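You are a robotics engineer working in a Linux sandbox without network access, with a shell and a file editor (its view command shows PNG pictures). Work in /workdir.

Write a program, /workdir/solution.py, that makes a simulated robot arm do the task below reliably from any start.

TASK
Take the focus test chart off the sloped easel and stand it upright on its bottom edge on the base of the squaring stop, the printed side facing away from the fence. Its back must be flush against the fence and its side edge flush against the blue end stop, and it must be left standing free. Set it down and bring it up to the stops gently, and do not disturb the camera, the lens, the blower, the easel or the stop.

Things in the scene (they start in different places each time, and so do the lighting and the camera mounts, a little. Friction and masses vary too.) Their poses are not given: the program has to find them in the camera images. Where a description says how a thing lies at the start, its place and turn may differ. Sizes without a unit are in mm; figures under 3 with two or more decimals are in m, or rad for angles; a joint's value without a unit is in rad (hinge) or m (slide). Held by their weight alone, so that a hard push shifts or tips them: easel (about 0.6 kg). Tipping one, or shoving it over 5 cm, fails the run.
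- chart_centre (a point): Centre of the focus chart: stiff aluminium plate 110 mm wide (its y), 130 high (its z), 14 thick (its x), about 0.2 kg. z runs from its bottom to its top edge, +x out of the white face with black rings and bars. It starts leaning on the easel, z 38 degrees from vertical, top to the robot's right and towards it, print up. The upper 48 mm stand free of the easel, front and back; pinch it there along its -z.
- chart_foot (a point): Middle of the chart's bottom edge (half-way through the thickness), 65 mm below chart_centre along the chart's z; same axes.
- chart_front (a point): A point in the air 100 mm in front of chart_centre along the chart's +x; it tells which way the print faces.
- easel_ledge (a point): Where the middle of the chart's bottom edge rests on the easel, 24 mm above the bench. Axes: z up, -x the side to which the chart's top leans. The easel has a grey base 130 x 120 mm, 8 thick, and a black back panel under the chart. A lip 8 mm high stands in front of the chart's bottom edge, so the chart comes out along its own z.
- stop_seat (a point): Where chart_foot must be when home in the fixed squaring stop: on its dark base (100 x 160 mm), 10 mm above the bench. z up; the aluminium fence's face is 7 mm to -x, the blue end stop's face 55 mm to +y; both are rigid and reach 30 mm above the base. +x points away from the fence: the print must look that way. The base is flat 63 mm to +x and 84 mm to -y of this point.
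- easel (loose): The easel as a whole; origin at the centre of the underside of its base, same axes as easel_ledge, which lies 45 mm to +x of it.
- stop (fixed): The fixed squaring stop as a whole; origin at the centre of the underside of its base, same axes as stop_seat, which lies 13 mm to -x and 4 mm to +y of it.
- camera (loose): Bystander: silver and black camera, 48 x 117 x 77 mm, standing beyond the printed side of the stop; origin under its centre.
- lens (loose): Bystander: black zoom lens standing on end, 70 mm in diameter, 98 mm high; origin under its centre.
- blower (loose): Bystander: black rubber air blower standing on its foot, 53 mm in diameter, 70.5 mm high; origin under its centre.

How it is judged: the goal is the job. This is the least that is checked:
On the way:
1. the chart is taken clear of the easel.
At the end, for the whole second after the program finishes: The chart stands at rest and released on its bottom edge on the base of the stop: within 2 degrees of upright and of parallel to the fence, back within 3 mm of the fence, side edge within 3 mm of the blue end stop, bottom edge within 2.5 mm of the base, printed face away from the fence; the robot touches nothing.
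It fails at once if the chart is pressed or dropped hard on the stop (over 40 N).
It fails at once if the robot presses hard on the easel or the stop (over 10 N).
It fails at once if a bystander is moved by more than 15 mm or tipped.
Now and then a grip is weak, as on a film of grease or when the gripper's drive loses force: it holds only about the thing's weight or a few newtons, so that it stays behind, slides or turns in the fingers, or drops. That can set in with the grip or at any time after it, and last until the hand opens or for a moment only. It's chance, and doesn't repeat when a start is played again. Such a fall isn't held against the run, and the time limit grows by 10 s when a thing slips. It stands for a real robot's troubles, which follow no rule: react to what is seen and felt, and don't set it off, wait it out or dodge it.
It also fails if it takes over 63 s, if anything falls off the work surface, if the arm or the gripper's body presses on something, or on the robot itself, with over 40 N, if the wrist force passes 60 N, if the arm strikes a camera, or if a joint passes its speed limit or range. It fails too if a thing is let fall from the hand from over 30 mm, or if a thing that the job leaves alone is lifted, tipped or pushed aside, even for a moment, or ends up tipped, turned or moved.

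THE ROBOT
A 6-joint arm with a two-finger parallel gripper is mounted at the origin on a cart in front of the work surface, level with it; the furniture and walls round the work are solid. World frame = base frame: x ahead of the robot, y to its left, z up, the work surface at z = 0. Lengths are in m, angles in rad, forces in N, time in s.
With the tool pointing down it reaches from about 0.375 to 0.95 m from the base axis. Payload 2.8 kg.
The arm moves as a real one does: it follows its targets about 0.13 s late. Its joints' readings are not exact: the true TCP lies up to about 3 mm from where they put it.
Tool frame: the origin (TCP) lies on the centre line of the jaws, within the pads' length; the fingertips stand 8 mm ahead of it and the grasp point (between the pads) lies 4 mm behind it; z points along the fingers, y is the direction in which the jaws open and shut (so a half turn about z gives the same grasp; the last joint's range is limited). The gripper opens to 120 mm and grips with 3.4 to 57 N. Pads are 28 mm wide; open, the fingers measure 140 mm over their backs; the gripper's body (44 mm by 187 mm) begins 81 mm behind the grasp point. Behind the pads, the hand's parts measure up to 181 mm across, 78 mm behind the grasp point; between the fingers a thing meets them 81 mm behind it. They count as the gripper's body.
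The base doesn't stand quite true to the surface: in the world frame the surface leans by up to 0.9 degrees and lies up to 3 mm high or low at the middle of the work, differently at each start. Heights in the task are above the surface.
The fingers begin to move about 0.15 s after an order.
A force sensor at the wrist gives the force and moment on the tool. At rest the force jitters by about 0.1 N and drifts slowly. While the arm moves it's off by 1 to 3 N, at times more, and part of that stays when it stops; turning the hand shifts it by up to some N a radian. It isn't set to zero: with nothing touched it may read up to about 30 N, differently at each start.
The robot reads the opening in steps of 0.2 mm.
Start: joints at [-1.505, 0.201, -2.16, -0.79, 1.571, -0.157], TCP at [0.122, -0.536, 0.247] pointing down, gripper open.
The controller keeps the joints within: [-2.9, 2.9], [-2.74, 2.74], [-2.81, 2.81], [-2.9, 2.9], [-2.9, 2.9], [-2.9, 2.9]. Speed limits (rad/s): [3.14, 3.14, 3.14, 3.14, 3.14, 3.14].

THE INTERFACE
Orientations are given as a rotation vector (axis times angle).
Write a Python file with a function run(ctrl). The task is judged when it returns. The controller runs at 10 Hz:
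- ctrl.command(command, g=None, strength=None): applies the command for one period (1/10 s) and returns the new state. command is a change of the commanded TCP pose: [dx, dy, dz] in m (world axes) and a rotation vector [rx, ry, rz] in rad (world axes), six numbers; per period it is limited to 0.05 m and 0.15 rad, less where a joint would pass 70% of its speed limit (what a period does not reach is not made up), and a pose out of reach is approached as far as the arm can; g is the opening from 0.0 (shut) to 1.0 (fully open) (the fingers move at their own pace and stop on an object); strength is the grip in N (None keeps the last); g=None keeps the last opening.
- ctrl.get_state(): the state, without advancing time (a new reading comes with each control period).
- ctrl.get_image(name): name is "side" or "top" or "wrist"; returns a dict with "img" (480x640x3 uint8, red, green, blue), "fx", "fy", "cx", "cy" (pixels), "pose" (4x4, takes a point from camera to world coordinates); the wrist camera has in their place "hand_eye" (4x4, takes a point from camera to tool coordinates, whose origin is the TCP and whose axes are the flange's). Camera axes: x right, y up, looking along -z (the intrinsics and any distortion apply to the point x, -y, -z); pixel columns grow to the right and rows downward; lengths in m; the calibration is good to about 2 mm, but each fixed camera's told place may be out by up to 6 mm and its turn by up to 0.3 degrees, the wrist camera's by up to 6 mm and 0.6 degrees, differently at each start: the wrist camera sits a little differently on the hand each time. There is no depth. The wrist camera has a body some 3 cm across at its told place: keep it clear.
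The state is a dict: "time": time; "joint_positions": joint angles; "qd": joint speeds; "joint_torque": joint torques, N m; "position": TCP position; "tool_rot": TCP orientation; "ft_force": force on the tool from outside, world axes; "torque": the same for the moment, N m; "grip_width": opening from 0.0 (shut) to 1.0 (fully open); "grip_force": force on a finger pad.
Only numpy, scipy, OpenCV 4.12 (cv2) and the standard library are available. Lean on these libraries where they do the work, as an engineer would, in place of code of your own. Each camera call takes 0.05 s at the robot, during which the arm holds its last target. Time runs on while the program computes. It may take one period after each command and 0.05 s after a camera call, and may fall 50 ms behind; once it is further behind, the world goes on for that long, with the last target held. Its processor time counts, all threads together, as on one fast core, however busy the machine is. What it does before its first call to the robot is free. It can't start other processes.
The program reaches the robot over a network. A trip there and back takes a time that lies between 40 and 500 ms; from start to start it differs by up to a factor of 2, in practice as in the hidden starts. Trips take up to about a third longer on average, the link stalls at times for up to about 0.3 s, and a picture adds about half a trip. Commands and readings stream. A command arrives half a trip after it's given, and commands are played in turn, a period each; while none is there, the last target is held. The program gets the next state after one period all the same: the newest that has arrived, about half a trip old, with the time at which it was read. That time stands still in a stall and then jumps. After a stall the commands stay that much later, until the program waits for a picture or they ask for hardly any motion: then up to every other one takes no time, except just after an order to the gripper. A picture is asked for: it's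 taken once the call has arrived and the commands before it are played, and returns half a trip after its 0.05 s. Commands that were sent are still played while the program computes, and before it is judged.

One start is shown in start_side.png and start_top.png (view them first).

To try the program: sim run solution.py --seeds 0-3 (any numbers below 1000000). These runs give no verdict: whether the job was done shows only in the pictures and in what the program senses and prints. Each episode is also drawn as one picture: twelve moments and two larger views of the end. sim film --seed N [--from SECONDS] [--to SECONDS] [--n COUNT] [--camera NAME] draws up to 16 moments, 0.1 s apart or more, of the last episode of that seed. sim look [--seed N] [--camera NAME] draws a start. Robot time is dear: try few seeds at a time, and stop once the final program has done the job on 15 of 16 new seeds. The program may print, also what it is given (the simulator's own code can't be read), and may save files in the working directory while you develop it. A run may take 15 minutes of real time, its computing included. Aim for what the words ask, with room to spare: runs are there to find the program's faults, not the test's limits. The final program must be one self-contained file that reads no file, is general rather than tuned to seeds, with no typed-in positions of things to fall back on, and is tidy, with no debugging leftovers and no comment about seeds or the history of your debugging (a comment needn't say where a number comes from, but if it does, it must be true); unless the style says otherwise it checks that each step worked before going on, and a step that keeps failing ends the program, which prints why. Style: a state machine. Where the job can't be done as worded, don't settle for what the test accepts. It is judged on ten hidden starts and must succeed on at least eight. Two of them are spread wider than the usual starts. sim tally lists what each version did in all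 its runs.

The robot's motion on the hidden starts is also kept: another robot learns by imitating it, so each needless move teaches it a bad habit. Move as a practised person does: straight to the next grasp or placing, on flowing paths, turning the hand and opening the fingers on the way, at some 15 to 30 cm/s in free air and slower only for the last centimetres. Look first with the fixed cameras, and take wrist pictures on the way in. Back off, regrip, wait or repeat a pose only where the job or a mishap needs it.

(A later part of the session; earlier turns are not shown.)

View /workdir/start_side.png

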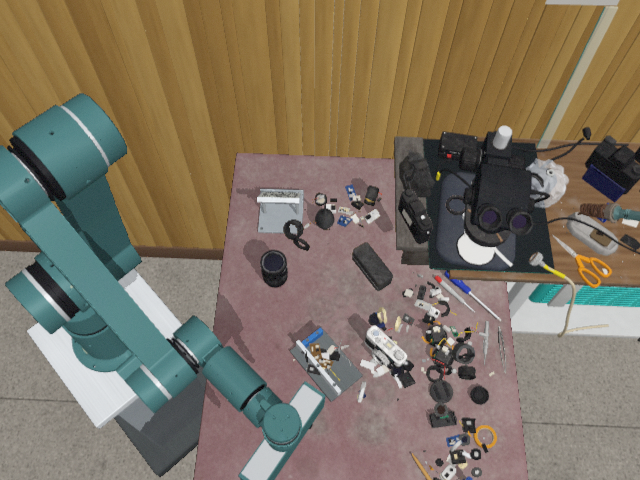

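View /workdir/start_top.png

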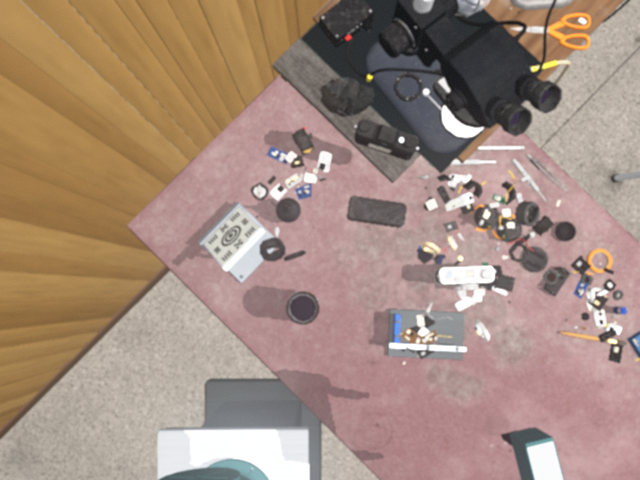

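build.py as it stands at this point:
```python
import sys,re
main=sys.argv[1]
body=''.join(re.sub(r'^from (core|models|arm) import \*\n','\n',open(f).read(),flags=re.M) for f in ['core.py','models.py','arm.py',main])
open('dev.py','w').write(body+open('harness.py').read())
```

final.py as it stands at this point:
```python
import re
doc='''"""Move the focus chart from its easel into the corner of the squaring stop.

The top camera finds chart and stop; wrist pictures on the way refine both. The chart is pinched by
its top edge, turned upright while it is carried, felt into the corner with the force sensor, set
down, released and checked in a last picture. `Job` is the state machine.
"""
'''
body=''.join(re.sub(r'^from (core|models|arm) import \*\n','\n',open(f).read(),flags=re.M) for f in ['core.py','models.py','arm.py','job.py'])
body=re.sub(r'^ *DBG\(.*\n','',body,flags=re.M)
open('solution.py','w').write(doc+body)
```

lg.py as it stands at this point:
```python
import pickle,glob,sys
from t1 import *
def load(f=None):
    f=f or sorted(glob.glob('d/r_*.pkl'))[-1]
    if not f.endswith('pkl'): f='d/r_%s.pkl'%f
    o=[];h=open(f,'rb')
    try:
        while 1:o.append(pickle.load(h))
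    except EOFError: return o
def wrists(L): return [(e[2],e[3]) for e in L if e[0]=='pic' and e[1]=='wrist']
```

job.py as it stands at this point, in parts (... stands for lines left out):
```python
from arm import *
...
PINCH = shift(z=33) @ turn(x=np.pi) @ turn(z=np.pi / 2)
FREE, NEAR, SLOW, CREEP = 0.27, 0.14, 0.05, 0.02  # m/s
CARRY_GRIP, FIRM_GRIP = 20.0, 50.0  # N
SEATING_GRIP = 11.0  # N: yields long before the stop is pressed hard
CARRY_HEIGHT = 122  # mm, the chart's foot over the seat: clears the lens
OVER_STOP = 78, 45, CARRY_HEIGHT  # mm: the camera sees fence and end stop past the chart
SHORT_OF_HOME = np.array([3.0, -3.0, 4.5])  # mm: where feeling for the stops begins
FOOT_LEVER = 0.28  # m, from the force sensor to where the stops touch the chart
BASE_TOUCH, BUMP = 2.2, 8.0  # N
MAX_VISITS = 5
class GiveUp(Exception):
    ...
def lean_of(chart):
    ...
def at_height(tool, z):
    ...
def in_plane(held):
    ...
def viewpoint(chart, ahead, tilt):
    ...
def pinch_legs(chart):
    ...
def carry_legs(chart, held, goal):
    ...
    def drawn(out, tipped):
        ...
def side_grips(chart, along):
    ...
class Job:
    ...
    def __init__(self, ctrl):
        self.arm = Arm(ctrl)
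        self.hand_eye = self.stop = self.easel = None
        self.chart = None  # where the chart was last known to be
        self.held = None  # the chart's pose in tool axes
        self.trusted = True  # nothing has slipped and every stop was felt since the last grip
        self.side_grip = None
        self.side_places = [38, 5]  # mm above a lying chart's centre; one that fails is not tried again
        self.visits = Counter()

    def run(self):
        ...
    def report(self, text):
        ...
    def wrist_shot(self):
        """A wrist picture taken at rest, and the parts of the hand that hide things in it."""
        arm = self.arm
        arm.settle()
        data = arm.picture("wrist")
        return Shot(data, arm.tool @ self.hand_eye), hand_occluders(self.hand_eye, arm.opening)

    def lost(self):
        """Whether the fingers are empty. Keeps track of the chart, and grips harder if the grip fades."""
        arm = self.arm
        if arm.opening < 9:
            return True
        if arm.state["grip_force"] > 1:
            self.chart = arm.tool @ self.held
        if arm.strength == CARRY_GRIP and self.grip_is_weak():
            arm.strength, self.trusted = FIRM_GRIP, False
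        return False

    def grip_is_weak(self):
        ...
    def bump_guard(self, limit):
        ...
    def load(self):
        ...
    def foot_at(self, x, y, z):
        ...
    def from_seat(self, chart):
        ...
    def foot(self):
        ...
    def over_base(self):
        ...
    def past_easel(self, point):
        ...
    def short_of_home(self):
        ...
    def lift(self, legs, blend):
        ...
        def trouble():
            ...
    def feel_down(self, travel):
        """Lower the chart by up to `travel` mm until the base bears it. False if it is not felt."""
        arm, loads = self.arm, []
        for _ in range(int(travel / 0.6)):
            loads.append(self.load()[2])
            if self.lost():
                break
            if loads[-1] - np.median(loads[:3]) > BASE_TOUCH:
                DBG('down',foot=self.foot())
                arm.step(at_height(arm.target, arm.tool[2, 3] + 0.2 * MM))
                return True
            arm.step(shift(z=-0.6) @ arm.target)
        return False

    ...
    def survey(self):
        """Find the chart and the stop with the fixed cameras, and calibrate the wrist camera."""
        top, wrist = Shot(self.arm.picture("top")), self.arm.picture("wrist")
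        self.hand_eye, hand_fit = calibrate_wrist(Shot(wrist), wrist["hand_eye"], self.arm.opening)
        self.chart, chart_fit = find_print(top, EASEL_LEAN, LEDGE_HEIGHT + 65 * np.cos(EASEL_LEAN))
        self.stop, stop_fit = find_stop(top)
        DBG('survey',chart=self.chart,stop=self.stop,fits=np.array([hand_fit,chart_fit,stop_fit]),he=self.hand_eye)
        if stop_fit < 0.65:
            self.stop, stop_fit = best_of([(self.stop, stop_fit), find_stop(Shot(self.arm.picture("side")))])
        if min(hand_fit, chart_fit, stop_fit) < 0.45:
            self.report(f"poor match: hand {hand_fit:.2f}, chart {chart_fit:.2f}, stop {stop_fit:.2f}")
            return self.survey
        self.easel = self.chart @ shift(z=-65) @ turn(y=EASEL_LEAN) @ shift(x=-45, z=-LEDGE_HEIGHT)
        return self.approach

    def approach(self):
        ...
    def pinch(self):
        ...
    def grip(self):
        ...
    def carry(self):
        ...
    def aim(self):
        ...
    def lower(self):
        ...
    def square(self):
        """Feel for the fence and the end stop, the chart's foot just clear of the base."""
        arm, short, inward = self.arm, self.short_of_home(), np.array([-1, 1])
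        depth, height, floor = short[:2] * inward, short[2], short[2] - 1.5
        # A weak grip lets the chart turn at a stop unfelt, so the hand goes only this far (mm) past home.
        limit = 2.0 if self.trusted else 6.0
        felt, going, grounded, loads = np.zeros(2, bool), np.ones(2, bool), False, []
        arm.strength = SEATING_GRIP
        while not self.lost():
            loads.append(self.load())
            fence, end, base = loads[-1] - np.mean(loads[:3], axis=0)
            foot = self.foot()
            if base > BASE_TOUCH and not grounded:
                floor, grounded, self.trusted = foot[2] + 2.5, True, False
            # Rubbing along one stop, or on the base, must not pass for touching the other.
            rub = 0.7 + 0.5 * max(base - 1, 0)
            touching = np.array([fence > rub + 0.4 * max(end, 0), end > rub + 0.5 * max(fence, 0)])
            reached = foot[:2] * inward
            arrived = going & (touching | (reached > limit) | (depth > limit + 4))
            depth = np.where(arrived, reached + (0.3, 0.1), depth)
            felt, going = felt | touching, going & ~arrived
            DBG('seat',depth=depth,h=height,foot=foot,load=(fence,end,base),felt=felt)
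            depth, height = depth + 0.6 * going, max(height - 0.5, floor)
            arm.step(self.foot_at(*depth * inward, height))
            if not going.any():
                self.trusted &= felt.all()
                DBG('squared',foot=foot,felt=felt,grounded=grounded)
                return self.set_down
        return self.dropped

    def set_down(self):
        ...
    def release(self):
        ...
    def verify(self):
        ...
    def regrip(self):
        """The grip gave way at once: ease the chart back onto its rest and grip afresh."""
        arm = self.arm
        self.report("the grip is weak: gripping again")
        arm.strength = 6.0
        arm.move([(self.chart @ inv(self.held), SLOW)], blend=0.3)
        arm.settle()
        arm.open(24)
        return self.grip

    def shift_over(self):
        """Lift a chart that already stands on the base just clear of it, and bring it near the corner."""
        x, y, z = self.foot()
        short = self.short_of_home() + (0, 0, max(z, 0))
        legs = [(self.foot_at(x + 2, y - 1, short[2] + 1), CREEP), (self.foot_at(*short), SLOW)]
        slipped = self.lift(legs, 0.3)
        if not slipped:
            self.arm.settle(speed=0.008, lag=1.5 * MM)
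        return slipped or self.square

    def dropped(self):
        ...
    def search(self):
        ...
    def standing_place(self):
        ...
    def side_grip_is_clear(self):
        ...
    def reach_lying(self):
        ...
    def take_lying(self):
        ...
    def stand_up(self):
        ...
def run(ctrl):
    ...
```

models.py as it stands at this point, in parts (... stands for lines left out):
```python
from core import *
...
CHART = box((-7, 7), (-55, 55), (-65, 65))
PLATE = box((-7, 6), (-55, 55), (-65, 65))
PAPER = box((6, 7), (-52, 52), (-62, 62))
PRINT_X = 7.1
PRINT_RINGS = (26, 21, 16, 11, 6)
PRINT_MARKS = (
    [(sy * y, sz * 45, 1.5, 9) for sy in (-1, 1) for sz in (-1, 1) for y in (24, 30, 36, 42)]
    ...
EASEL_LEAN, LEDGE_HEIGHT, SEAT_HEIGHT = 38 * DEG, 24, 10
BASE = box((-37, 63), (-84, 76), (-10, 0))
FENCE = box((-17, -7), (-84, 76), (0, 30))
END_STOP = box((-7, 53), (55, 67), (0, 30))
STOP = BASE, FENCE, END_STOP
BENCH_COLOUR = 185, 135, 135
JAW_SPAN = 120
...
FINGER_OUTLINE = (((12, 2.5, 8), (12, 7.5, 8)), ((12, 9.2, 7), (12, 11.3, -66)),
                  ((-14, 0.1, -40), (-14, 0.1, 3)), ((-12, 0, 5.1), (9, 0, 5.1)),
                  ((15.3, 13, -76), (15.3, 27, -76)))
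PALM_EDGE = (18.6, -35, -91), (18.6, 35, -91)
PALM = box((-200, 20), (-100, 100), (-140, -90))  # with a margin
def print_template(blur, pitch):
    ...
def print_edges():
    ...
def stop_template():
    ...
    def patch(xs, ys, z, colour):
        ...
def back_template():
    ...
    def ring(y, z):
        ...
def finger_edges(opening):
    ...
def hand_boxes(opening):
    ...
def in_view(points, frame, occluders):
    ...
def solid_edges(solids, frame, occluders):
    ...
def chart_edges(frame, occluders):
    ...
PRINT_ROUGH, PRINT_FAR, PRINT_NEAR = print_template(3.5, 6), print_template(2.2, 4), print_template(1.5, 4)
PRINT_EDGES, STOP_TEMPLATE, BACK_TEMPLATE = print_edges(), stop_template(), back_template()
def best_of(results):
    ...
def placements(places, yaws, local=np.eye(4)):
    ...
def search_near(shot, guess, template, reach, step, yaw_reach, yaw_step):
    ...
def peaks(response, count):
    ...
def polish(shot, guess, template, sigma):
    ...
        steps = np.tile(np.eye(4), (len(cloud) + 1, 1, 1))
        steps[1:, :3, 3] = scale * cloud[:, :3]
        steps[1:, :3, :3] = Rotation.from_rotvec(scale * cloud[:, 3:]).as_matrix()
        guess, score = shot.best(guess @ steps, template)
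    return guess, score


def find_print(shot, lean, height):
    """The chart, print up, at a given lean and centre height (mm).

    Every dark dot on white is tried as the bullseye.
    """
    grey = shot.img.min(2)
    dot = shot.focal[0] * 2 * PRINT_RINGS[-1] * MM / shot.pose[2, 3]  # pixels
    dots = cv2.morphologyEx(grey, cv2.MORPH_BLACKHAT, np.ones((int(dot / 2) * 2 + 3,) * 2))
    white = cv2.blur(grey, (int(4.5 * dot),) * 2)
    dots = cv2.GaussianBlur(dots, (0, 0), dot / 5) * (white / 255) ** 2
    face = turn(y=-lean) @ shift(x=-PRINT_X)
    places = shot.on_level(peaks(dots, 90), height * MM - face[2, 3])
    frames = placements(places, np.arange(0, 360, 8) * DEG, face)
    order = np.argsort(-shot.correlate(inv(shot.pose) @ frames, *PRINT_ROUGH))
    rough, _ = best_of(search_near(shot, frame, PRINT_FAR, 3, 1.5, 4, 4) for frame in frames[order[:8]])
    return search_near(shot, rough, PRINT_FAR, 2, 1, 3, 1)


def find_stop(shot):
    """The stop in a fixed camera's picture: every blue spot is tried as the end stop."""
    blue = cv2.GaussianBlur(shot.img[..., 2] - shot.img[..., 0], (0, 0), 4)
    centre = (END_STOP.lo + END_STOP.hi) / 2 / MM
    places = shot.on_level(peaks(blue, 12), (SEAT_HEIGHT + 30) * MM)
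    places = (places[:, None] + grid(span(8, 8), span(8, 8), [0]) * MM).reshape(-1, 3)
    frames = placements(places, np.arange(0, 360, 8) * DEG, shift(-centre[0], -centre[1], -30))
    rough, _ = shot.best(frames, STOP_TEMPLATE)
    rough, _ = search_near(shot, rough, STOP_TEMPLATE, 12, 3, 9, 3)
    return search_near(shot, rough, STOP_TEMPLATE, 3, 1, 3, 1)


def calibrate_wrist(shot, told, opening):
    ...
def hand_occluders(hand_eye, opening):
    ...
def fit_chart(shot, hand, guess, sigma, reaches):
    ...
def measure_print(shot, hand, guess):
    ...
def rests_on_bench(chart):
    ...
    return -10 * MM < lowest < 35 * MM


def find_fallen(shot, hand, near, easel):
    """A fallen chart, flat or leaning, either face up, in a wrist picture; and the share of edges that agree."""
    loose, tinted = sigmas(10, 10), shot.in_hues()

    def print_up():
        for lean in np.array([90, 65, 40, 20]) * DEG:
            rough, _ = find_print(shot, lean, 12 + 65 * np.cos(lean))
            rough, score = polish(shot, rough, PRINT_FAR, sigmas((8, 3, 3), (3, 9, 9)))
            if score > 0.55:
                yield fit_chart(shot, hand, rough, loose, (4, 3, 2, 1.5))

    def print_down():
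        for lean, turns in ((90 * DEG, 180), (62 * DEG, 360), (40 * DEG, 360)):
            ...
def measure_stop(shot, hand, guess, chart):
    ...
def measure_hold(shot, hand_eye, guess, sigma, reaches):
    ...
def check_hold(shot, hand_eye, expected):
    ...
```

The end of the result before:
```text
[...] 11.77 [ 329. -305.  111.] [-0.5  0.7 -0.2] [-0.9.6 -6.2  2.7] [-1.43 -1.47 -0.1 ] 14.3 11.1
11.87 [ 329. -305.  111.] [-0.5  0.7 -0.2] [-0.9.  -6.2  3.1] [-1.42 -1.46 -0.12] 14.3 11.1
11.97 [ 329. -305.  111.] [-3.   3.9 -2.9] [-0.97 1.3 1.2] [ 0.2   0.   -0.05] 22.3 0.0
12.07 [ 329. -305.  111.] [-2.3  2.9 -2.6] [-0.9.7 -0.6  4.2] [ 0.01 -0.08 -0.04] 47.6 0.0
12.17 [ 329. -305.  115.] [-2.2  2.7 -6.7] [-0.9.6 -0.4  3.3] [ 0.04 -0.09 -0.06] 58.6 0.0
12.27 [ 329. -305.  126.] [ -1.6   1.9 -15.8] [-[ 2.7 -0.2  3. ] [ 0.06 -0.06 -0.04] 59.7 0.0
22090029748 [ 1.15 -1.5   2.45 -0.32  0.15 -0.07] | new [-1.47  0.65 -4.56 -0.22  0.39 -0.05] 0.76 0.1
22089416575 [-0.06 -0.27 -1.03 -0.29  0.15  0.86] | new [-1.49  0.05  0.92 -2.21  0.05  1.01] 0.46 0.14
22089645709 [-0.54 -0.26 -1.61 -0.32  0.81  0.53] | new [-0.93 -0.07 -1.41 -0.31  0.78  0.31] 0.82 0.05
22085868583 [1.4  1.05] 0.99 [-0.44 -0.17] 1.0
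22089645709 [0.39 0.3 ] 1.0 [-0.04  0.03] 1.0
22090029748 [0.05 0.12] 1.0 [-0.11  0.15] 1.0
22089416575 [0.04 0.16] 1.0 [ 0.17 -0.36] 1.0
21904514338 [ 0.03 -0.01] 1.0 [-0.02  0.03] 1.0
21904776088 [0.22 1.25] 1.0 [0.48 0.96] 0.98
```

```bash
cd /workdir && python3 - <<'E'
s=open('job.py').read()
def rep(a,b):
    global s
    assert s.count(a)==1,a
    s=s.replace(a,b)
rep("np.array([3.0, -3.0, 5.0])","np.array([3.0, -3.0, 6.5])")
rep('''        arm, loads = self.arm, []
        for _ in range(int(travel / 0.6)):
            loads.append(self.load()[2])
            if self.lost():
                break
            if loads[-1] - np.median(loads[:3]) > BASE_TOUCH:
                DBG('down',foot=self.foot())
''','''        arm = self.arm
        for _ in range(int(travel / 0.6)):
            fence, end, base = self.load() - self.no_load
            if self.lost():
                break
            if base > BASE_TOUCH + 0.25 * (max(fence, 0) + max(end, 0)):  # more than rubbing along the stops
                DBG('down',foot=self.foot(),load=(fence,end,base))
''')
rep('''            fence, end, base = loads[-1] - np.mean(loads[:3], axis=0)
''','''            self.no_load = np.mean(loads[:3], axis=0)
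            fence, end, base = loads[-1] - self.no_load
''')
rep('''        arm.settle()
        if not self.feel_down(24):''','''        arm.settle()
        self.no_load = self.load()
        if not self.feel_down(24):''')
rep('''        self.side_grip = None
''','''        self.no_load = None  # what load() reads with the held chart touching nothing
        self.side_grip = None
''')
rep('''        short = self.short_of_home() + (0, 0, max(z, 0))
        legs = [(self.foot_at(x + 2, y - 1, short[2] + 1), CREEP)''','''        short = self.short_of_home() + (0, 0, max(z - 2, 0))
        legs = [(self.foot_at(x + 2, y - 1, short[2]), CREEP)''')
open('job.py','w').write(s)
E
python3 build.py job.py; python3 final.py; sim run dev.py --seeds 16,18-20 | grep -v "pinch\|survey\|approach"
```

```text
seed 16: ran (16.06 s, 0.29 s of it while the program computed)
  peaks (forces smoothed over 0.04 s; joint_speed as a share of its limit): {'wrist_N': 7.74, 'joint_speed': 0.44}
  printed:
    LOG /workdir/d/r_22183071570.pkl
      9.0 hold change=[-0.  0.  0. -0.  0.  0.] moved=0 fit=0.94
      9.0 aim guess=[ 326.81 -305.39   10.    -11.      0.      0.  ] stop=[ 329.78 -305.86   12.48  -10.58   -0.     -0.5 ] fit=0.83
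     11.5 squared foot=[-0.19 -0.34  5.54] felt=[1 1] grounded=0
     12.6 down foot=[-0.86  1.67 -0.32] load=[2.96 3.05 4.46]
     14.5 verify off=[-0.22 -0.27 -1.33 -0.46  0.54  0.25] fit=0.87 stop_fit=0.54 trusted=1
     14.5 s  the chart stands in the corner: -0.2 mm off the fence, 0.3 mm off the end stop, 0.5 degrees askew
seed 18: ran (16.17 s, 0.42 s of it while the program computed)
  peaks (forces smoothed over 0.04 s; joint_speed as a share of its limit): {'wrist_N': 6.89, 'joint_speed': 0.42}
  printed:
    LOG /workdir/d/r_22186082015.pkl
      9.4 hold change=[ 0.  0.  0. -0.  0. -0.] moved=0 fit=0.9
      9.4 aim guess=[ 336.97 -366.82   10.    -30.      0.      0.  ] stop=[ 341.26 -366.72    7.57  -30.44   -0.82   -0.11] fit=0.93
     11.8 squared foot=[-0.15 -0.73  5.38] felt=[1 1] grounded=0
     12.7 down foot=[-0.8   0.24  0.72] load=[2.42 1.64 4.45]
     14.7 verify off=[-0.66  0.2  -0.99 -0.48  0.6   0.72] fit=0.83 stop_fit=0.74 trusted=1
     14.6 s  the chart stands in the corner: -0.7 mm off the fence, -0.2 mm off the end stop, 0.7 degrees askew
seed 19: ran (3.62 s, 1.01 s of it while the program computed)
  peaks (forces smoothed over 0.04 s; joint_speed as a share of its limit): {'wrist_N': 0.14, 'joint_speed': 0.0}
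  printed:
    LOG /workdir/d/r_22186635873.pkl
      0.2 s  poor match: hand 0.97, chart 0.32, stop 0.87
      0.7 s  poor match: hand 0.97, chart 0.36, stop 0.87
      1.1 s  poor match: hand 0.97, chart 0.36, stop 0.87
      1.5 s  poor match: hand 0.97, chart 0.36, stop 0.87
      2.0 s  poor match: hand 0.97, chart 0.35, stop 0.87
seed 20: ran (3.88 s, 1.08 s of it while the program computed)
  peaks (forces smoothed over 0.04 s; joint_speed as a share of its limit): {'wrist_N': 0.13, 'joint_speed': 0.0}
  printed:
    LOG /workdir/d/r_22186233134.pkl
      0.2 s  poor match: hand 0.94, chart 0.35, stop 0.88
      0.8 s  poor match: hand 0.94, chart 0.35, stop 0.88
      1.3 s  poor match: hand 0.94, chart 0.35, stop 0.88
      1.8 s  poor match: hand 0.94, chart 0.35, stop 0.88
      2.2 s  poor match: hand 0.94, chart 0.35, stop 0.88
seed 16 drawn, picture: /workdir/pics/film_50_16.png
seed 18 drawn, picture: /workdir/pics/film_50_18.png
4 run
```

```bash
cd /workdir && cat > t11.py <<'E'
from lg import *
from job import *
I=[]
for f in sys.argv[1:]:
    d=[e[2] for e in load(f) if e[0]=='pic' and e[1]=='top'][0];S=Shot(d)
    c,fit=find_print(S, EASEL_LEAN, LEDGE_HEIGHT + 65 * np.cos(EASEL_LEAN));print(show(c),fit,S.pose[:3,3])
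    I.append(cv2.resize(d['img'][120:420,140:560,::-1],None,fx=2.3,fy=2.3,interpolation=cv2.INTER_CUBIC))
cv2.imwrite('z.png',np.hstack(I))
E
python3 t11.py 22186635873 22186233134; cat t7.py
```

View /workdir/z.png

```text
[ 644.58 -495.26   75.22  -54.    -38.     -0.  ] 0.31794658303260803 [ 0.43 -0.21  1.44]
[ 641.96 -510.18   75.22  -28.    -38.      0.  ] 0.3478434681892395 [ 0.46 -0.17  1.44]
from lg import *
for f in sorted(glob.glob('d/s_*.pkl')):
    d=pickle.load(open(f,'rb'));t=time.process_time();c,sc=find_print(Shot(d['top']),EASEL_LEAN,75.2);print(show(c)[[0,1,3]],round(sc,2),round(time.process_time()-t,2),end='; ')
```

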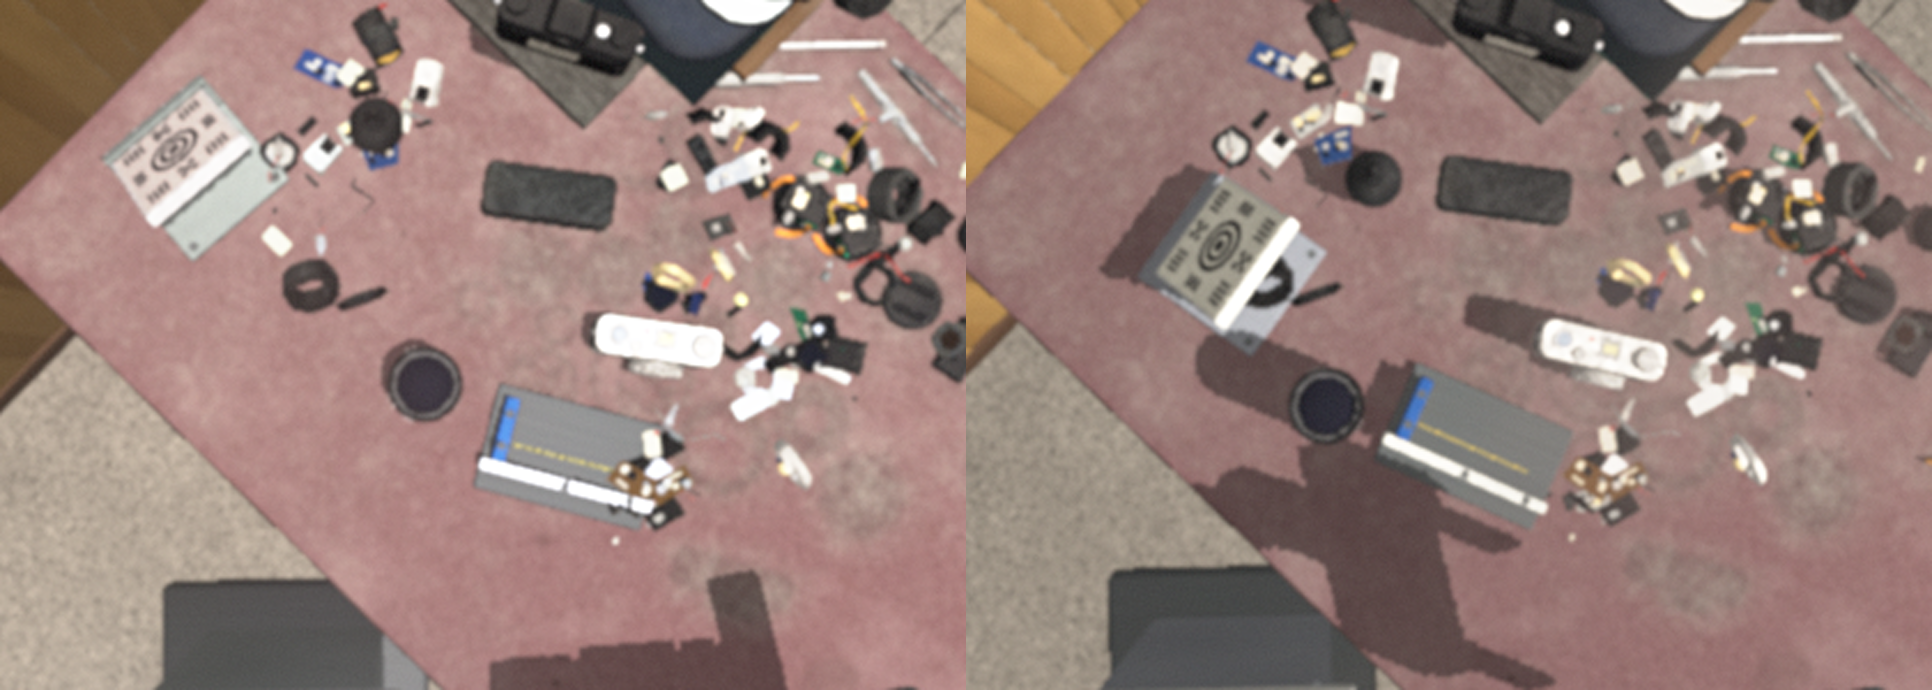

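```bash
cd /workdir && time sim look --seed 21 --camera top; ls pics | tail -3; python3 - <<'E'
import cv2,glob,os
f=max(glob.glob('/workdir/pics/*'),key=os.path.getmtime);print(f,cv2.imread(f).shape)
from lg import *
seen={}
for f in sorted(glob.glob('d/r_*.pkl')):
    T=[e[2] for e in load(f[4:-4]) if e[0]=='pic' and e[1]=='top']
    if T: seen.setdefault(T[0]['pose'].round(4).tobytes(),T[0])
for f in sorted(glob.glob('d/s_*.pkl')):
    d=pickle.load(open(f,'rb'))['top'];seen.setdefault(d['pose'].round(4).tobytes(),d)
pickle.dump(list(seen.values()),open('tops.pkl','wb'))
for d in seen.values(): print(show(d['pose']),round(d['fx']))
E
sim tally | tail -5
```

```text
picture: /workdir/pics/look_3.png
part_1_1.png
part_2_4.png
part_3_4.png
/workdir/pics/look_3.png (480, 640, 3)
[ 481.39 -187.17 1414.14  -91.1    -0.41    0.73] 668
[ 464.42 -189.5  1420.98  -89.85    0.39    2.83] 668
[ 443.97 -202.48 1434.15  -90.71    0.42    2.73] 668
[ 446.3  -210.86 1441.71  -91.69    0.84    2.84] 668
[ 440.84 -208.5  1439.42  -91.14    0.58    3.29] 668
[ 478.46 -186.39 1413.68  -91.88   -0.56    2.48] 668
[ 455.23 -196.59 1411.51  -90.91   -0.84    2.19] 668
[ 463.65 -212.43 1444.26  -88.63    0.36    1.97] 668
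[ 446.79 -181.7  1432.3   -91.66   -0.81    3.27] 668
[ 452.54 -187.03 1437.53  -89.42    0.44    2.93] 668
[ 467.79 -201.88 1446.19  -91.68   -0.42    1.89] 668
[ 433.13 -184.48 1408.42  -89.42   -0.28    4.22] 668
[ 430.41 -186.26 1411.03  -91.26    0.06    4.32] 668
[ 430.8  -187.3  1443.72  -88.61   -0.51    3.65] 668
[ 476.58 -209.8  1420.83  -91.1     1.08    1.28] 668
[ 456.42 -198.56 1410.19  -91.16    0.46    1.84] 668
[ 440.15 -221.72 1408.01  -90.31    1.57    3.2 ] 668
[ 441.21 -185.94 1445.43  -90.16   -0.22    2.81] 668
[ 417.02 -205.44 1437.37  -90.43    1.16    4.33] 668
[ 457.65 -169.88 1438.    -91.16   -1.81    2.41] 668
[ 433.21 -210.04 1439.09  -90.99    0.79    3.74] 668
version 15, devi8.py: 1 runs, on seeds 8; peak wrist force 33 N, highest fall 114 mm, largest shift of a thing to be left alone 0 mm
version 16, dev.py: 3 runs, on seeds 12-14; peak wrist force 9 N, highest fall 0 mm, largest shift of a thing to be left alone 0 mm
version 17, dev.py: 4 runs, on seeds 14-17; peak wrist force 8 N, highest fall 0 mm, largest shift of a thing to be left alone 0 mm
version 18, dev.py: 4 runs, on seeds 16,18-20; peak wrist force 8 N, highest fall 0 mm, largest shift of a thing to be left alone 0 mm
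The program as it stands hasn't run.

real	0m4.069s
user	0m0.053s
sys	0m0.015s
```

```bash
cd /workdir && mkdir -p looks && for s in $(seq 200 249); do p=$(sim look --seed $s --camera top | awk '{print $2}'); cp $p looks/$s.png; done; ls looks | wc -l
python3 - <<'E'
import cv2,glob,numpy as np
I=[cv2.imread(f)[140:400,130:490] for f in sorted(glob.glob('/workdir/looks/*.png'))]
I=[cv2.resize(i,None,fx=.55,fy=.55,interpolation=cv2.INTER_AREA) for i in I]
cv2.imwrite('/workdir/z.png',np.vstack([np.hstack(I[i:i+10]) for i in range(0,50,10)]))
E
```

View /workdir/z.png

```text
50
```

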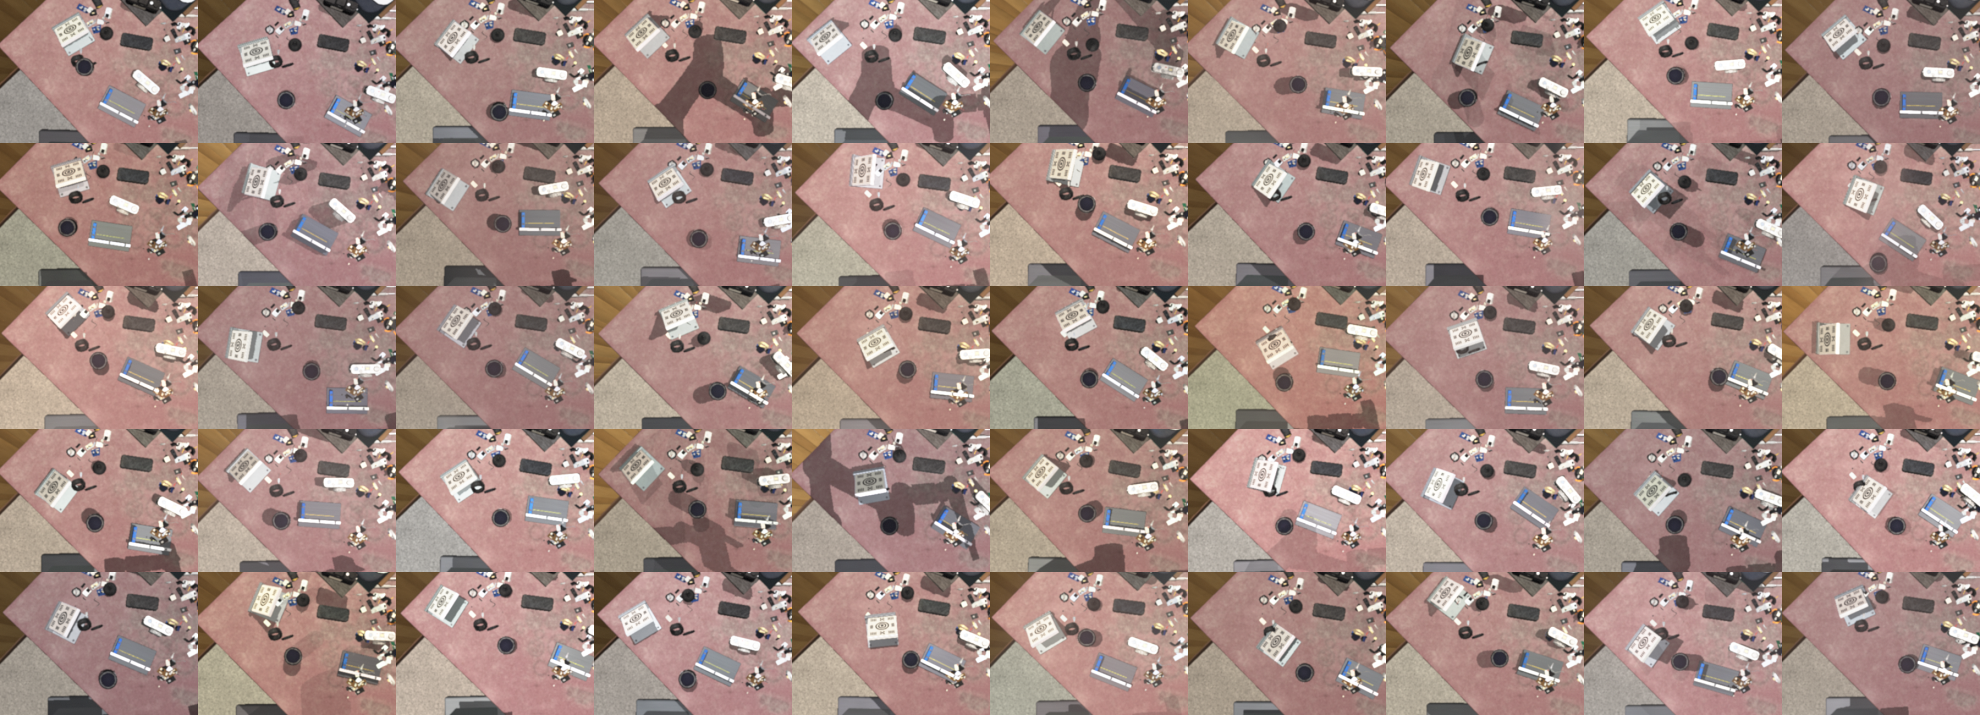

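```bash
cd /workdir && python3 - <<'E'
s=open('models.py').read()
a=s.index("def find_print(");b=s.index("def find_stop(")
s=s[:a]+'''def bullseyes(shot):
    """The pixels round which a picture taken from above looks most like the print's rings at some slant."""
    pitch = 2.0  # mm per pixel
    zoom = (shot.pose[2, 3] - 50 * MM) / shot.focal[0] / (pitch * MM)
    grey = cv2.resize(np.log(shot.img[..., 1] + 12), None, fx=zoom, fy=zoom, interpolation=cv2.INTER_AREA)
    detail = grey - cv2.GaussianBlur(grey, (0, 0), 1.5)
    detail /= np.sqrt(cv2.GaussianBlur(detail**2, (0, 0), 3) + 0.02**2)
    u, v = np.meshgrid(span(30, pitch), span(30, pitch))
    response = np.zeros_like(detail)
    for squash, turns in ((1, 1), (0.86, 5), (0.72, 9), (0.6, 14), (0.5, 18), (0.42, 22)):
        for a in np.linspace(0, np.pi, turns, endpoint=False):
            r = np.hypot(u * np.cos(a) + v * np.sin(a), (v * np.cos(a) - u * np.sin(a)) / squash)
            rings = np.sin(np.pi * (r - PRINT_RINGS[-1]) / 5) * (r < 30) * (r > 1)
            response = np.maximum(response, cv2.filter2D(detail, -1, rings / np.linalg.norm(rings)))
    return (peaks(response, 40) + 0.5) / zoom - 0.5


def find_print(shot, centres, lean, height):
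    """The chart, print up, with its bullseye at one of these pixels, at a given lean and centre height (mm)."""
    face = turn(y=-lean) @ shift(x=-PRINT_X)
    places = shot.on_level(centres, height * MM - face[2, 3])
    frames = placements(places, np.arange(0, 360, 6) * DEG, face)
    order = np.argsort(-shot.correlate(inv(shot.pose) @ frames, *PRINT_ROUGH))
    rough, _ = best_of(search_near(shot, frame, PRINT_FAR, 3, 1.5, 4, 4) for frame in frames[order[:8]])
    return search_near(shot, rough, PRINT_FAR, 2, 1, 3, 1)


'''+s[b:]
s=s.replace('''    def print_up():
        for lean in np.array([90, 65, 40, 20]) * DEG:
            rough, _ = find_print(shot, lean,''','''    def print_up():
        centres = bullseyes(shot)
        for lean in np.array([90, 65, 40, 20]) * DEG:
            rough, _ = find_print(shot, centres, lean,''')
open('models.py','w').write(s)
s=open('job.py').read()
s=s.replace('''        self.chart, chart_fit = find_print(top, EASEL_LEAN, LEDGE_HEIGHT + 65 * np.cos(EASEL_LEAN))''','''        height = LEDGE_HEIGHT + 65 * np.cos(EASEL_LEAN)
        self.chart, chart_fit = find_print(top, bullseyes(top), EASEL_LEAN, height)''')
open('job.py','w').write(s)
E
cat > t12.py <<'E'
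from lg import *
from job import *
D=pickle.load(open('tops.pkl','rb'));n=len(D)
for f in sorted(glob.glob('looks/*.png')): D.append(dict(D[15],img=cv2.imread(f)[...,::-1].copy()))
I=[]
for k,d in enumerate(D):
    S=Shot(d);t=time.process_time();B=bullseyes(S);t1=time.process_time()-t;c,fit=find_print(S,B,EASEL_LEAN,75.2);st,sf=find_stop(S)
    V=inv(S.pose);uv=S.pixels(apply(V@c,np.array([[.007,0,0]])));dist=np.linalg.norm(B-uv,axis=1)
    other=find_print(S,B[dist>8],EASEL_LEAN,75.2)[1]
    print(k,show(c)[[0,1,3]],'%.2f (%.2f) rank %d d %.1f'%(fit,other,dist.argmin(),dist.min()),show(st)[[0,1,3]],'%.2f'%sf,'t %.2f'%t1)
    if k>=n: I.append(cv2.resize(draw(S,[(V@c,chart_edges(V@c,[])),(V@st,solid_edges(STOP,V@st,[]))],1)[140:400,130:490],None,fx=.55,fy=.55,interpolation=cv2.INTER_AREA))
cv2.imwrite('z.png',np.vstack([np.hstack(I[i:i+10]) for i in range(0,50,10)]))
E
OMP_NUM_THREADS=1 python3 t12.py
```

View /workdir/z.png

```text
0 [598.43  27.27  49.  ] 0.86 (0.41) rank 1 d 0.1 [ 370.82 -271.4   -16.  ] 0.94 t 1.36
1 [551.22  62.15  67.  ] 0.86 (0.41) rank 1 d 0.6 [ 369.03 -338.16  -15.  ] 0.88 t 1.37
2 [497.73  20.85  50.  ] 0.88 (0.42) rank 0 d 0.4 [ 416.94 -366.18  -15.  ] 0.88 t 1.40
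3 [489.4  -94.22  13.  ] 0.85 (0.40) rank 0 d 0.5 [ 456.24 -327.82  -30.  ] 0.94 t 1.38
4 [624.58   8.99  21.  ] 0.86 (0.42) rank 3 d 0.2 [ 337.47 -362.14  -24.  ] 0.87 t 1.43
5 [556.91  -1.99  61.  ] 0.86 (0.43) rank 1 d 0.1 [ 391.21 -288.85  -11.  ] 0.93 t 1.43
6 [629.12  35.88  43.  ] 0.86 (0.39) rank 3 d 0.6 [ 394.29 -232.9   -25.  ] 0.94 t 1.39
7 [488.78 -35.2   60.  ] 0.87 (0.40) rank 0 d 0.0 [ 330.46 -376.42  -24.  ] 0.88 t 1.38
8 [611.25  19.33  67.  ] 0.84 (0.42) rank 2 d 0.2 [ 338.77 -412.22  -26.  ] 0.87 t 1.36
9 [640.84  -2.45  76.  ] 0.86 (0.43) rank 3 d 0.7 [ 379.85 -293.9   -32.  ] 0.93 t 1.40
10 [651.6  -47.99  44.  ] 0.88 (0.38) rank 3 d 0.7 [ 341.66 -343.04  -23.  ] 0.84 t 1.38
11 [592.  -27.9  26. ] 0.71 (0.43) rank 3 d 0.7 [ 373.38 -408.81  -27.  ] 0.82 t 1.51
12 [ 526.1  -104.13   74.  ] 0.69 (0.39) rank 0 d 0.1 [ 346.78 -229.65  -32.  ] 0.93 t 1.45
13 [646.38  60.61  42.  ] 0.85 (0.42) rank 1 d 0.0 [ 308.77 -322.36   -3.  ] 0.89 t 1.45
14 [577.87  52.12  27.  ] 0.86 (0.40) rank 0 d 0.1 [ 451.07 -370.43  -23.  ] 0.89 t 1.41
15 [576.72  79.72  50.  ] 0.85 (0.41) rank 2 d 0.2 [ 383.96 -327.01  -14.  ] 0.89 t 1.58
16 [663.82  -3.39  79.  ] 0.86 (0.43) rank 2 d 0.2 [ 349.72 -403.16  -27.  ] 0.84 t 1.48
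17 [579.22  40.14  55.  ] 0.85 (0.40) rank 2 d 0.4 [ 323.67 -314.14  -11.  ] 0.89 t 1.45
18 [542.32 -43.33  68.  ] 0.88 (0.40) rank 1 d 0.6 [ 339.66 -364.73  -30.  ] 0.87 t 1.67
19 [553.55 -59.68  53.  ] 0.87 (0.36) rank 0 d 0.1 [ 360.87 -272.94  -25.  ] 0.88 t 1.54
20 [649.09  33.01  40.  ] 0.85 (0.43) rank 1 d 0.4 [ 359.48 -308.87  -15.  ] 0.87 t 1.56
21 [603.91 -51.78  30.  ] 0.85 (0.41) rank 1 d 0.5 [ 309.62 -223.93  -28.  ] 0.94 t 1.56
22 [524.56  -6.12  16.  ] 0.79 (0.43) rank 0 d 0.7 [ 271.9 -332.4  -30. ] 0.85 t 1.35
23 [574.54  -2.5   51.  ] 0.88 (0.40) rank 0 d 0.2 [ 310.13 -278.07   -9.  ] 0.88 t 1.49
24 [594.02  30.04  43.  ] 0.85 (0.42) rank 2 d 0.6 [-48.04 164.27 -91.  ] 0.69 t 1.48
25 [579.38  83.38  38.  ] 0.84 (0.40) rank 2 d 0.7 [ 359.9  -258.86  -34.  ] 0.86 t 1.46
26 [615.1   28.97  50.  ] 0.85 (0.38) rank 2 d 0.7 [ 345.31 -327.88  -28.  ] 0.86 t 1.35
27 [584.35  43.88  60.  ] 0.85 (0.41) rank 0 d 0.0 [ 316.71 -356.95  -11.  ] 0.85 t 1.45
28 [520.09 -94.79  66.  ] 0.82 (0.40) rank 0 d 0.5 [ 293.34 -275.4   -26.  ] 0.91 t 1.41
29 [643.27 -56.88  34.  ] 0.82 (0.41) rank 3 d 0.6 [ 347.25 -252.18   -5.  ] 0.95 t 1.54
30 [591.48  -3.4   40.  ] 0.79 (0.40) rank 2 d 0.6 [ 310.01 -293.03   -3.  ] 0.93 t 1.42
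31 [604.37 -45.22  16.  ] 0.85 (0.39) rank 1 d 0.4 [ 358.83 -186.01  -10.  ] 0.94 t 1.44
32 [573.53  -9.68  74.  ] 0.87 (0.36) rank 0 d 0.6 [ 366.08 -206.61  -30.  ] 0.91 t 1.66
33 [560.49  32.43  56.  ] 0.82 (0.40) rank 1 d 0.2 [ 406.51 -315.49   -2.  ] 0.90 t 1.72
34 [566.43 -54.08  33.  ] 0.87 (0.42) rank 0 d 0.2 [ 296.69 -392.06   -8.  ] 0.85 t 1.77
35 [614.54 -54.61  84.  ] 0.89 (0.41) rank 1 d 0.5 [ 389.53 -313.31  -27.  ] 0.94 t 1.51
36 [638.45 -59.74  77.  ] 0.90 (0.39) rank 1 d 0.2 [ 376.61 -240.61  -28.  ] 0.95 t 1.57
37 [577.61 -89.68  55.  ] 0.83 (0.38) rank 2 d 0.2 [ 343.65 -412.26  -21.  ] 0.86 t 1.50
38 [602.59  65.03  70.  ] 0.85 (0.42) rank 2 d 0.6 [ 400.29 -311.83  -11.  ] 0.91 t 1.42
39 [545.1 -23.2  47. ] 0.73 (0.42) rank 2 d 1.1 [ 291.7  -364.16  -23.  ] 0.90 t 1.46
40 [524.84 -79.41  67.  ] 0.87 (0.38) rank 0 d 0.3 [ 347.42 -220.83  -34.  ] 0.92 t 1.39
41 [623.29 -26.87  44.  ] 0.77 (0.41) rank 1 d 0.2 [ 368.3  -301.55  -25.  ] 0.93 t 1.43
42 [500.34  56.19  80.  ] 0.86 (0.42) rank 1 d 0.2 [ 272.66 -332.99   -2.  ] 0.89 t 1.37
43 [585.63 -14.35  55.  ] 0.83 (0.42) rank 1 d 0.9 [ 399.08 -294.52  -33.  ] 0.93 t 1.59
44 [608.39 -96.52  22.  ] 0.75 (0.37) rank 1 d 0.6 [ 328.34 -361.27  -31.  ] 0.86 t 1.40
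45 [503.67 -96.18  30.  ] 0.80 (0.42) rank 0 d 0.5 [ 325.58 -373.33   -7.  ] 0.86 t 1.59
46 [602.73 -94.49  28.  ] 0.81 (0.41) rank 1 d 0.4 [ 356.69 -269.09  -34.  ] 0.93 t 1.44
47 [ 496.05 -109.76   31.  ] 0.59 (0.40) rank 0 d 0.3 [ 418.11 -339.69   -9.  ] 0.92 t 1.51
48 [535.83 -82.91  18.  ] 0.84 (0.40) rank 1 d 0.5 [ 272.06 -298.53   -3.  ] 0.89 t 1.51
49 [572.41 -33.31  54.  ] 0.82 (0.40) rank 1 d 0.5 [ 353.3  -391.13  -23.  ] 0.82 t 1.39
50 [523.06  37.71  88.  ] 0.86 (0.40) rank 4 d 0.6 [ 330.14 -428.24  -22.  ] 0.84 t 1.52
51 [500.68  11.9   52.  ] 0.88 (0.39) rank 0 d 0.2 [ 289.66 -333.86  -10.  ] 0.73 t 1.49
52 [578.89  37.17  46.  ] 0.83 (0.43) rank 1 d 0.2 [ 385.48 -229.46   -5.  ] 0.92 t 1.38
53 [538.88 -24.64  33.  ] 0.83 (0.41) rank 1 d 0.6 [ 397.67 -341.33   -9.  ] 0.93 t 1.36
54 [582.14  49.91  46.  ] 0.81 (0.40) rank 2 d 0.5 [ 383.5  -380.74   -6.  ] 0.86 t 1.33
55 [518.18 -75.19   9.  ] 0.85 (0.37) rank 0 d 0.2 [ 338.13 -380.11  -33.  ] 0.77 t 1.31
56 [555.78  20.05  49.  ] 0.84 (0.39) rank 1 d 0.4 [ 356.01 -276.97   -8.  ] 0.91 t 1.31
57 [547.28 -68.13  74.  ] 0.84 (0.42) rank 1 d 0.7 [ 367.07 -259.42  -22.  ] 0.88 t 1.30
58 [512.94  13.5   65.  ] 0.80 (0.40) rank 1 d 0.2 [ 410.75 -324.58  -36.  ] 0.92 t 1.32
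59 [486.43 -43.38  47.  ] 0.89 (0.41) rank 1 d 0.8 [ 339.5  -366.29  -26.  ] 0.82 t 1.34
60 [ 476.65 -108.68   53.  ] 0.70 (0.42) rank 0 d 0.8 [ 384.29 -370.92  -34.  ] 0.85 t 1.36
61 [544.57 -24.59  62.  ] 0.89 (0.43) rank 0 d 0.6 [ 396.61 -266.29  -24.  ] 0.94 t 1.28
62 [613.64 -42.4   67.  ] 0.83 (0.43) rank 1 d 0.7 [ 346.2  -382.34  -14.  ] 0.84 t 1.31
63 [605.85  35.7   57.  ] 0.77 (0.43) rank 1 d 0.2 [ 368.81 -430.28  -24.  ] 0.81 t 1.28
64 [545.05  52.37  30.  ] 0.80 (0.41) rank 1 d 0.0 [ 355.39 -231.71  -26.  ] 0.96 t 1.32
65 [ 511.66 -121.      5.  ] 0.80 (0.42) rank 0 d 0.8 [ 363.6  -333.21  -28.  ] 0.85 t 1.29
66 [504.63  20.02  30.  ] 0.80 (0.38) rank 1 d 0.8 [ 332.94 -232.25  -23.  ] 0.95 t 1.36
67 [ 457.97 -114.78   52.  ] 0.79 (0.39) rank 0 d 0.6 [ 306.93 -413.75  -28.  ] 0.85 t 1.39
68 [635.92 -13.79  51.  ] 0.83 (0.41) rank 2 d 0.2 [ 345.81 -349.8   -20.  ] 0.86 t 1.47
69 [455.11 -10.8   53.  ] 0.76 (0.42) rank 0 d 0.1 [ 308.7  -266.16  -17.  ] 0.91 t 1.33
70 [603.77 -44.36  23.  ] 0.81 (0.40) rank 1 d 0.1 [ 365.97 -361.52  -20.  ] 0.86 t 1.44
```

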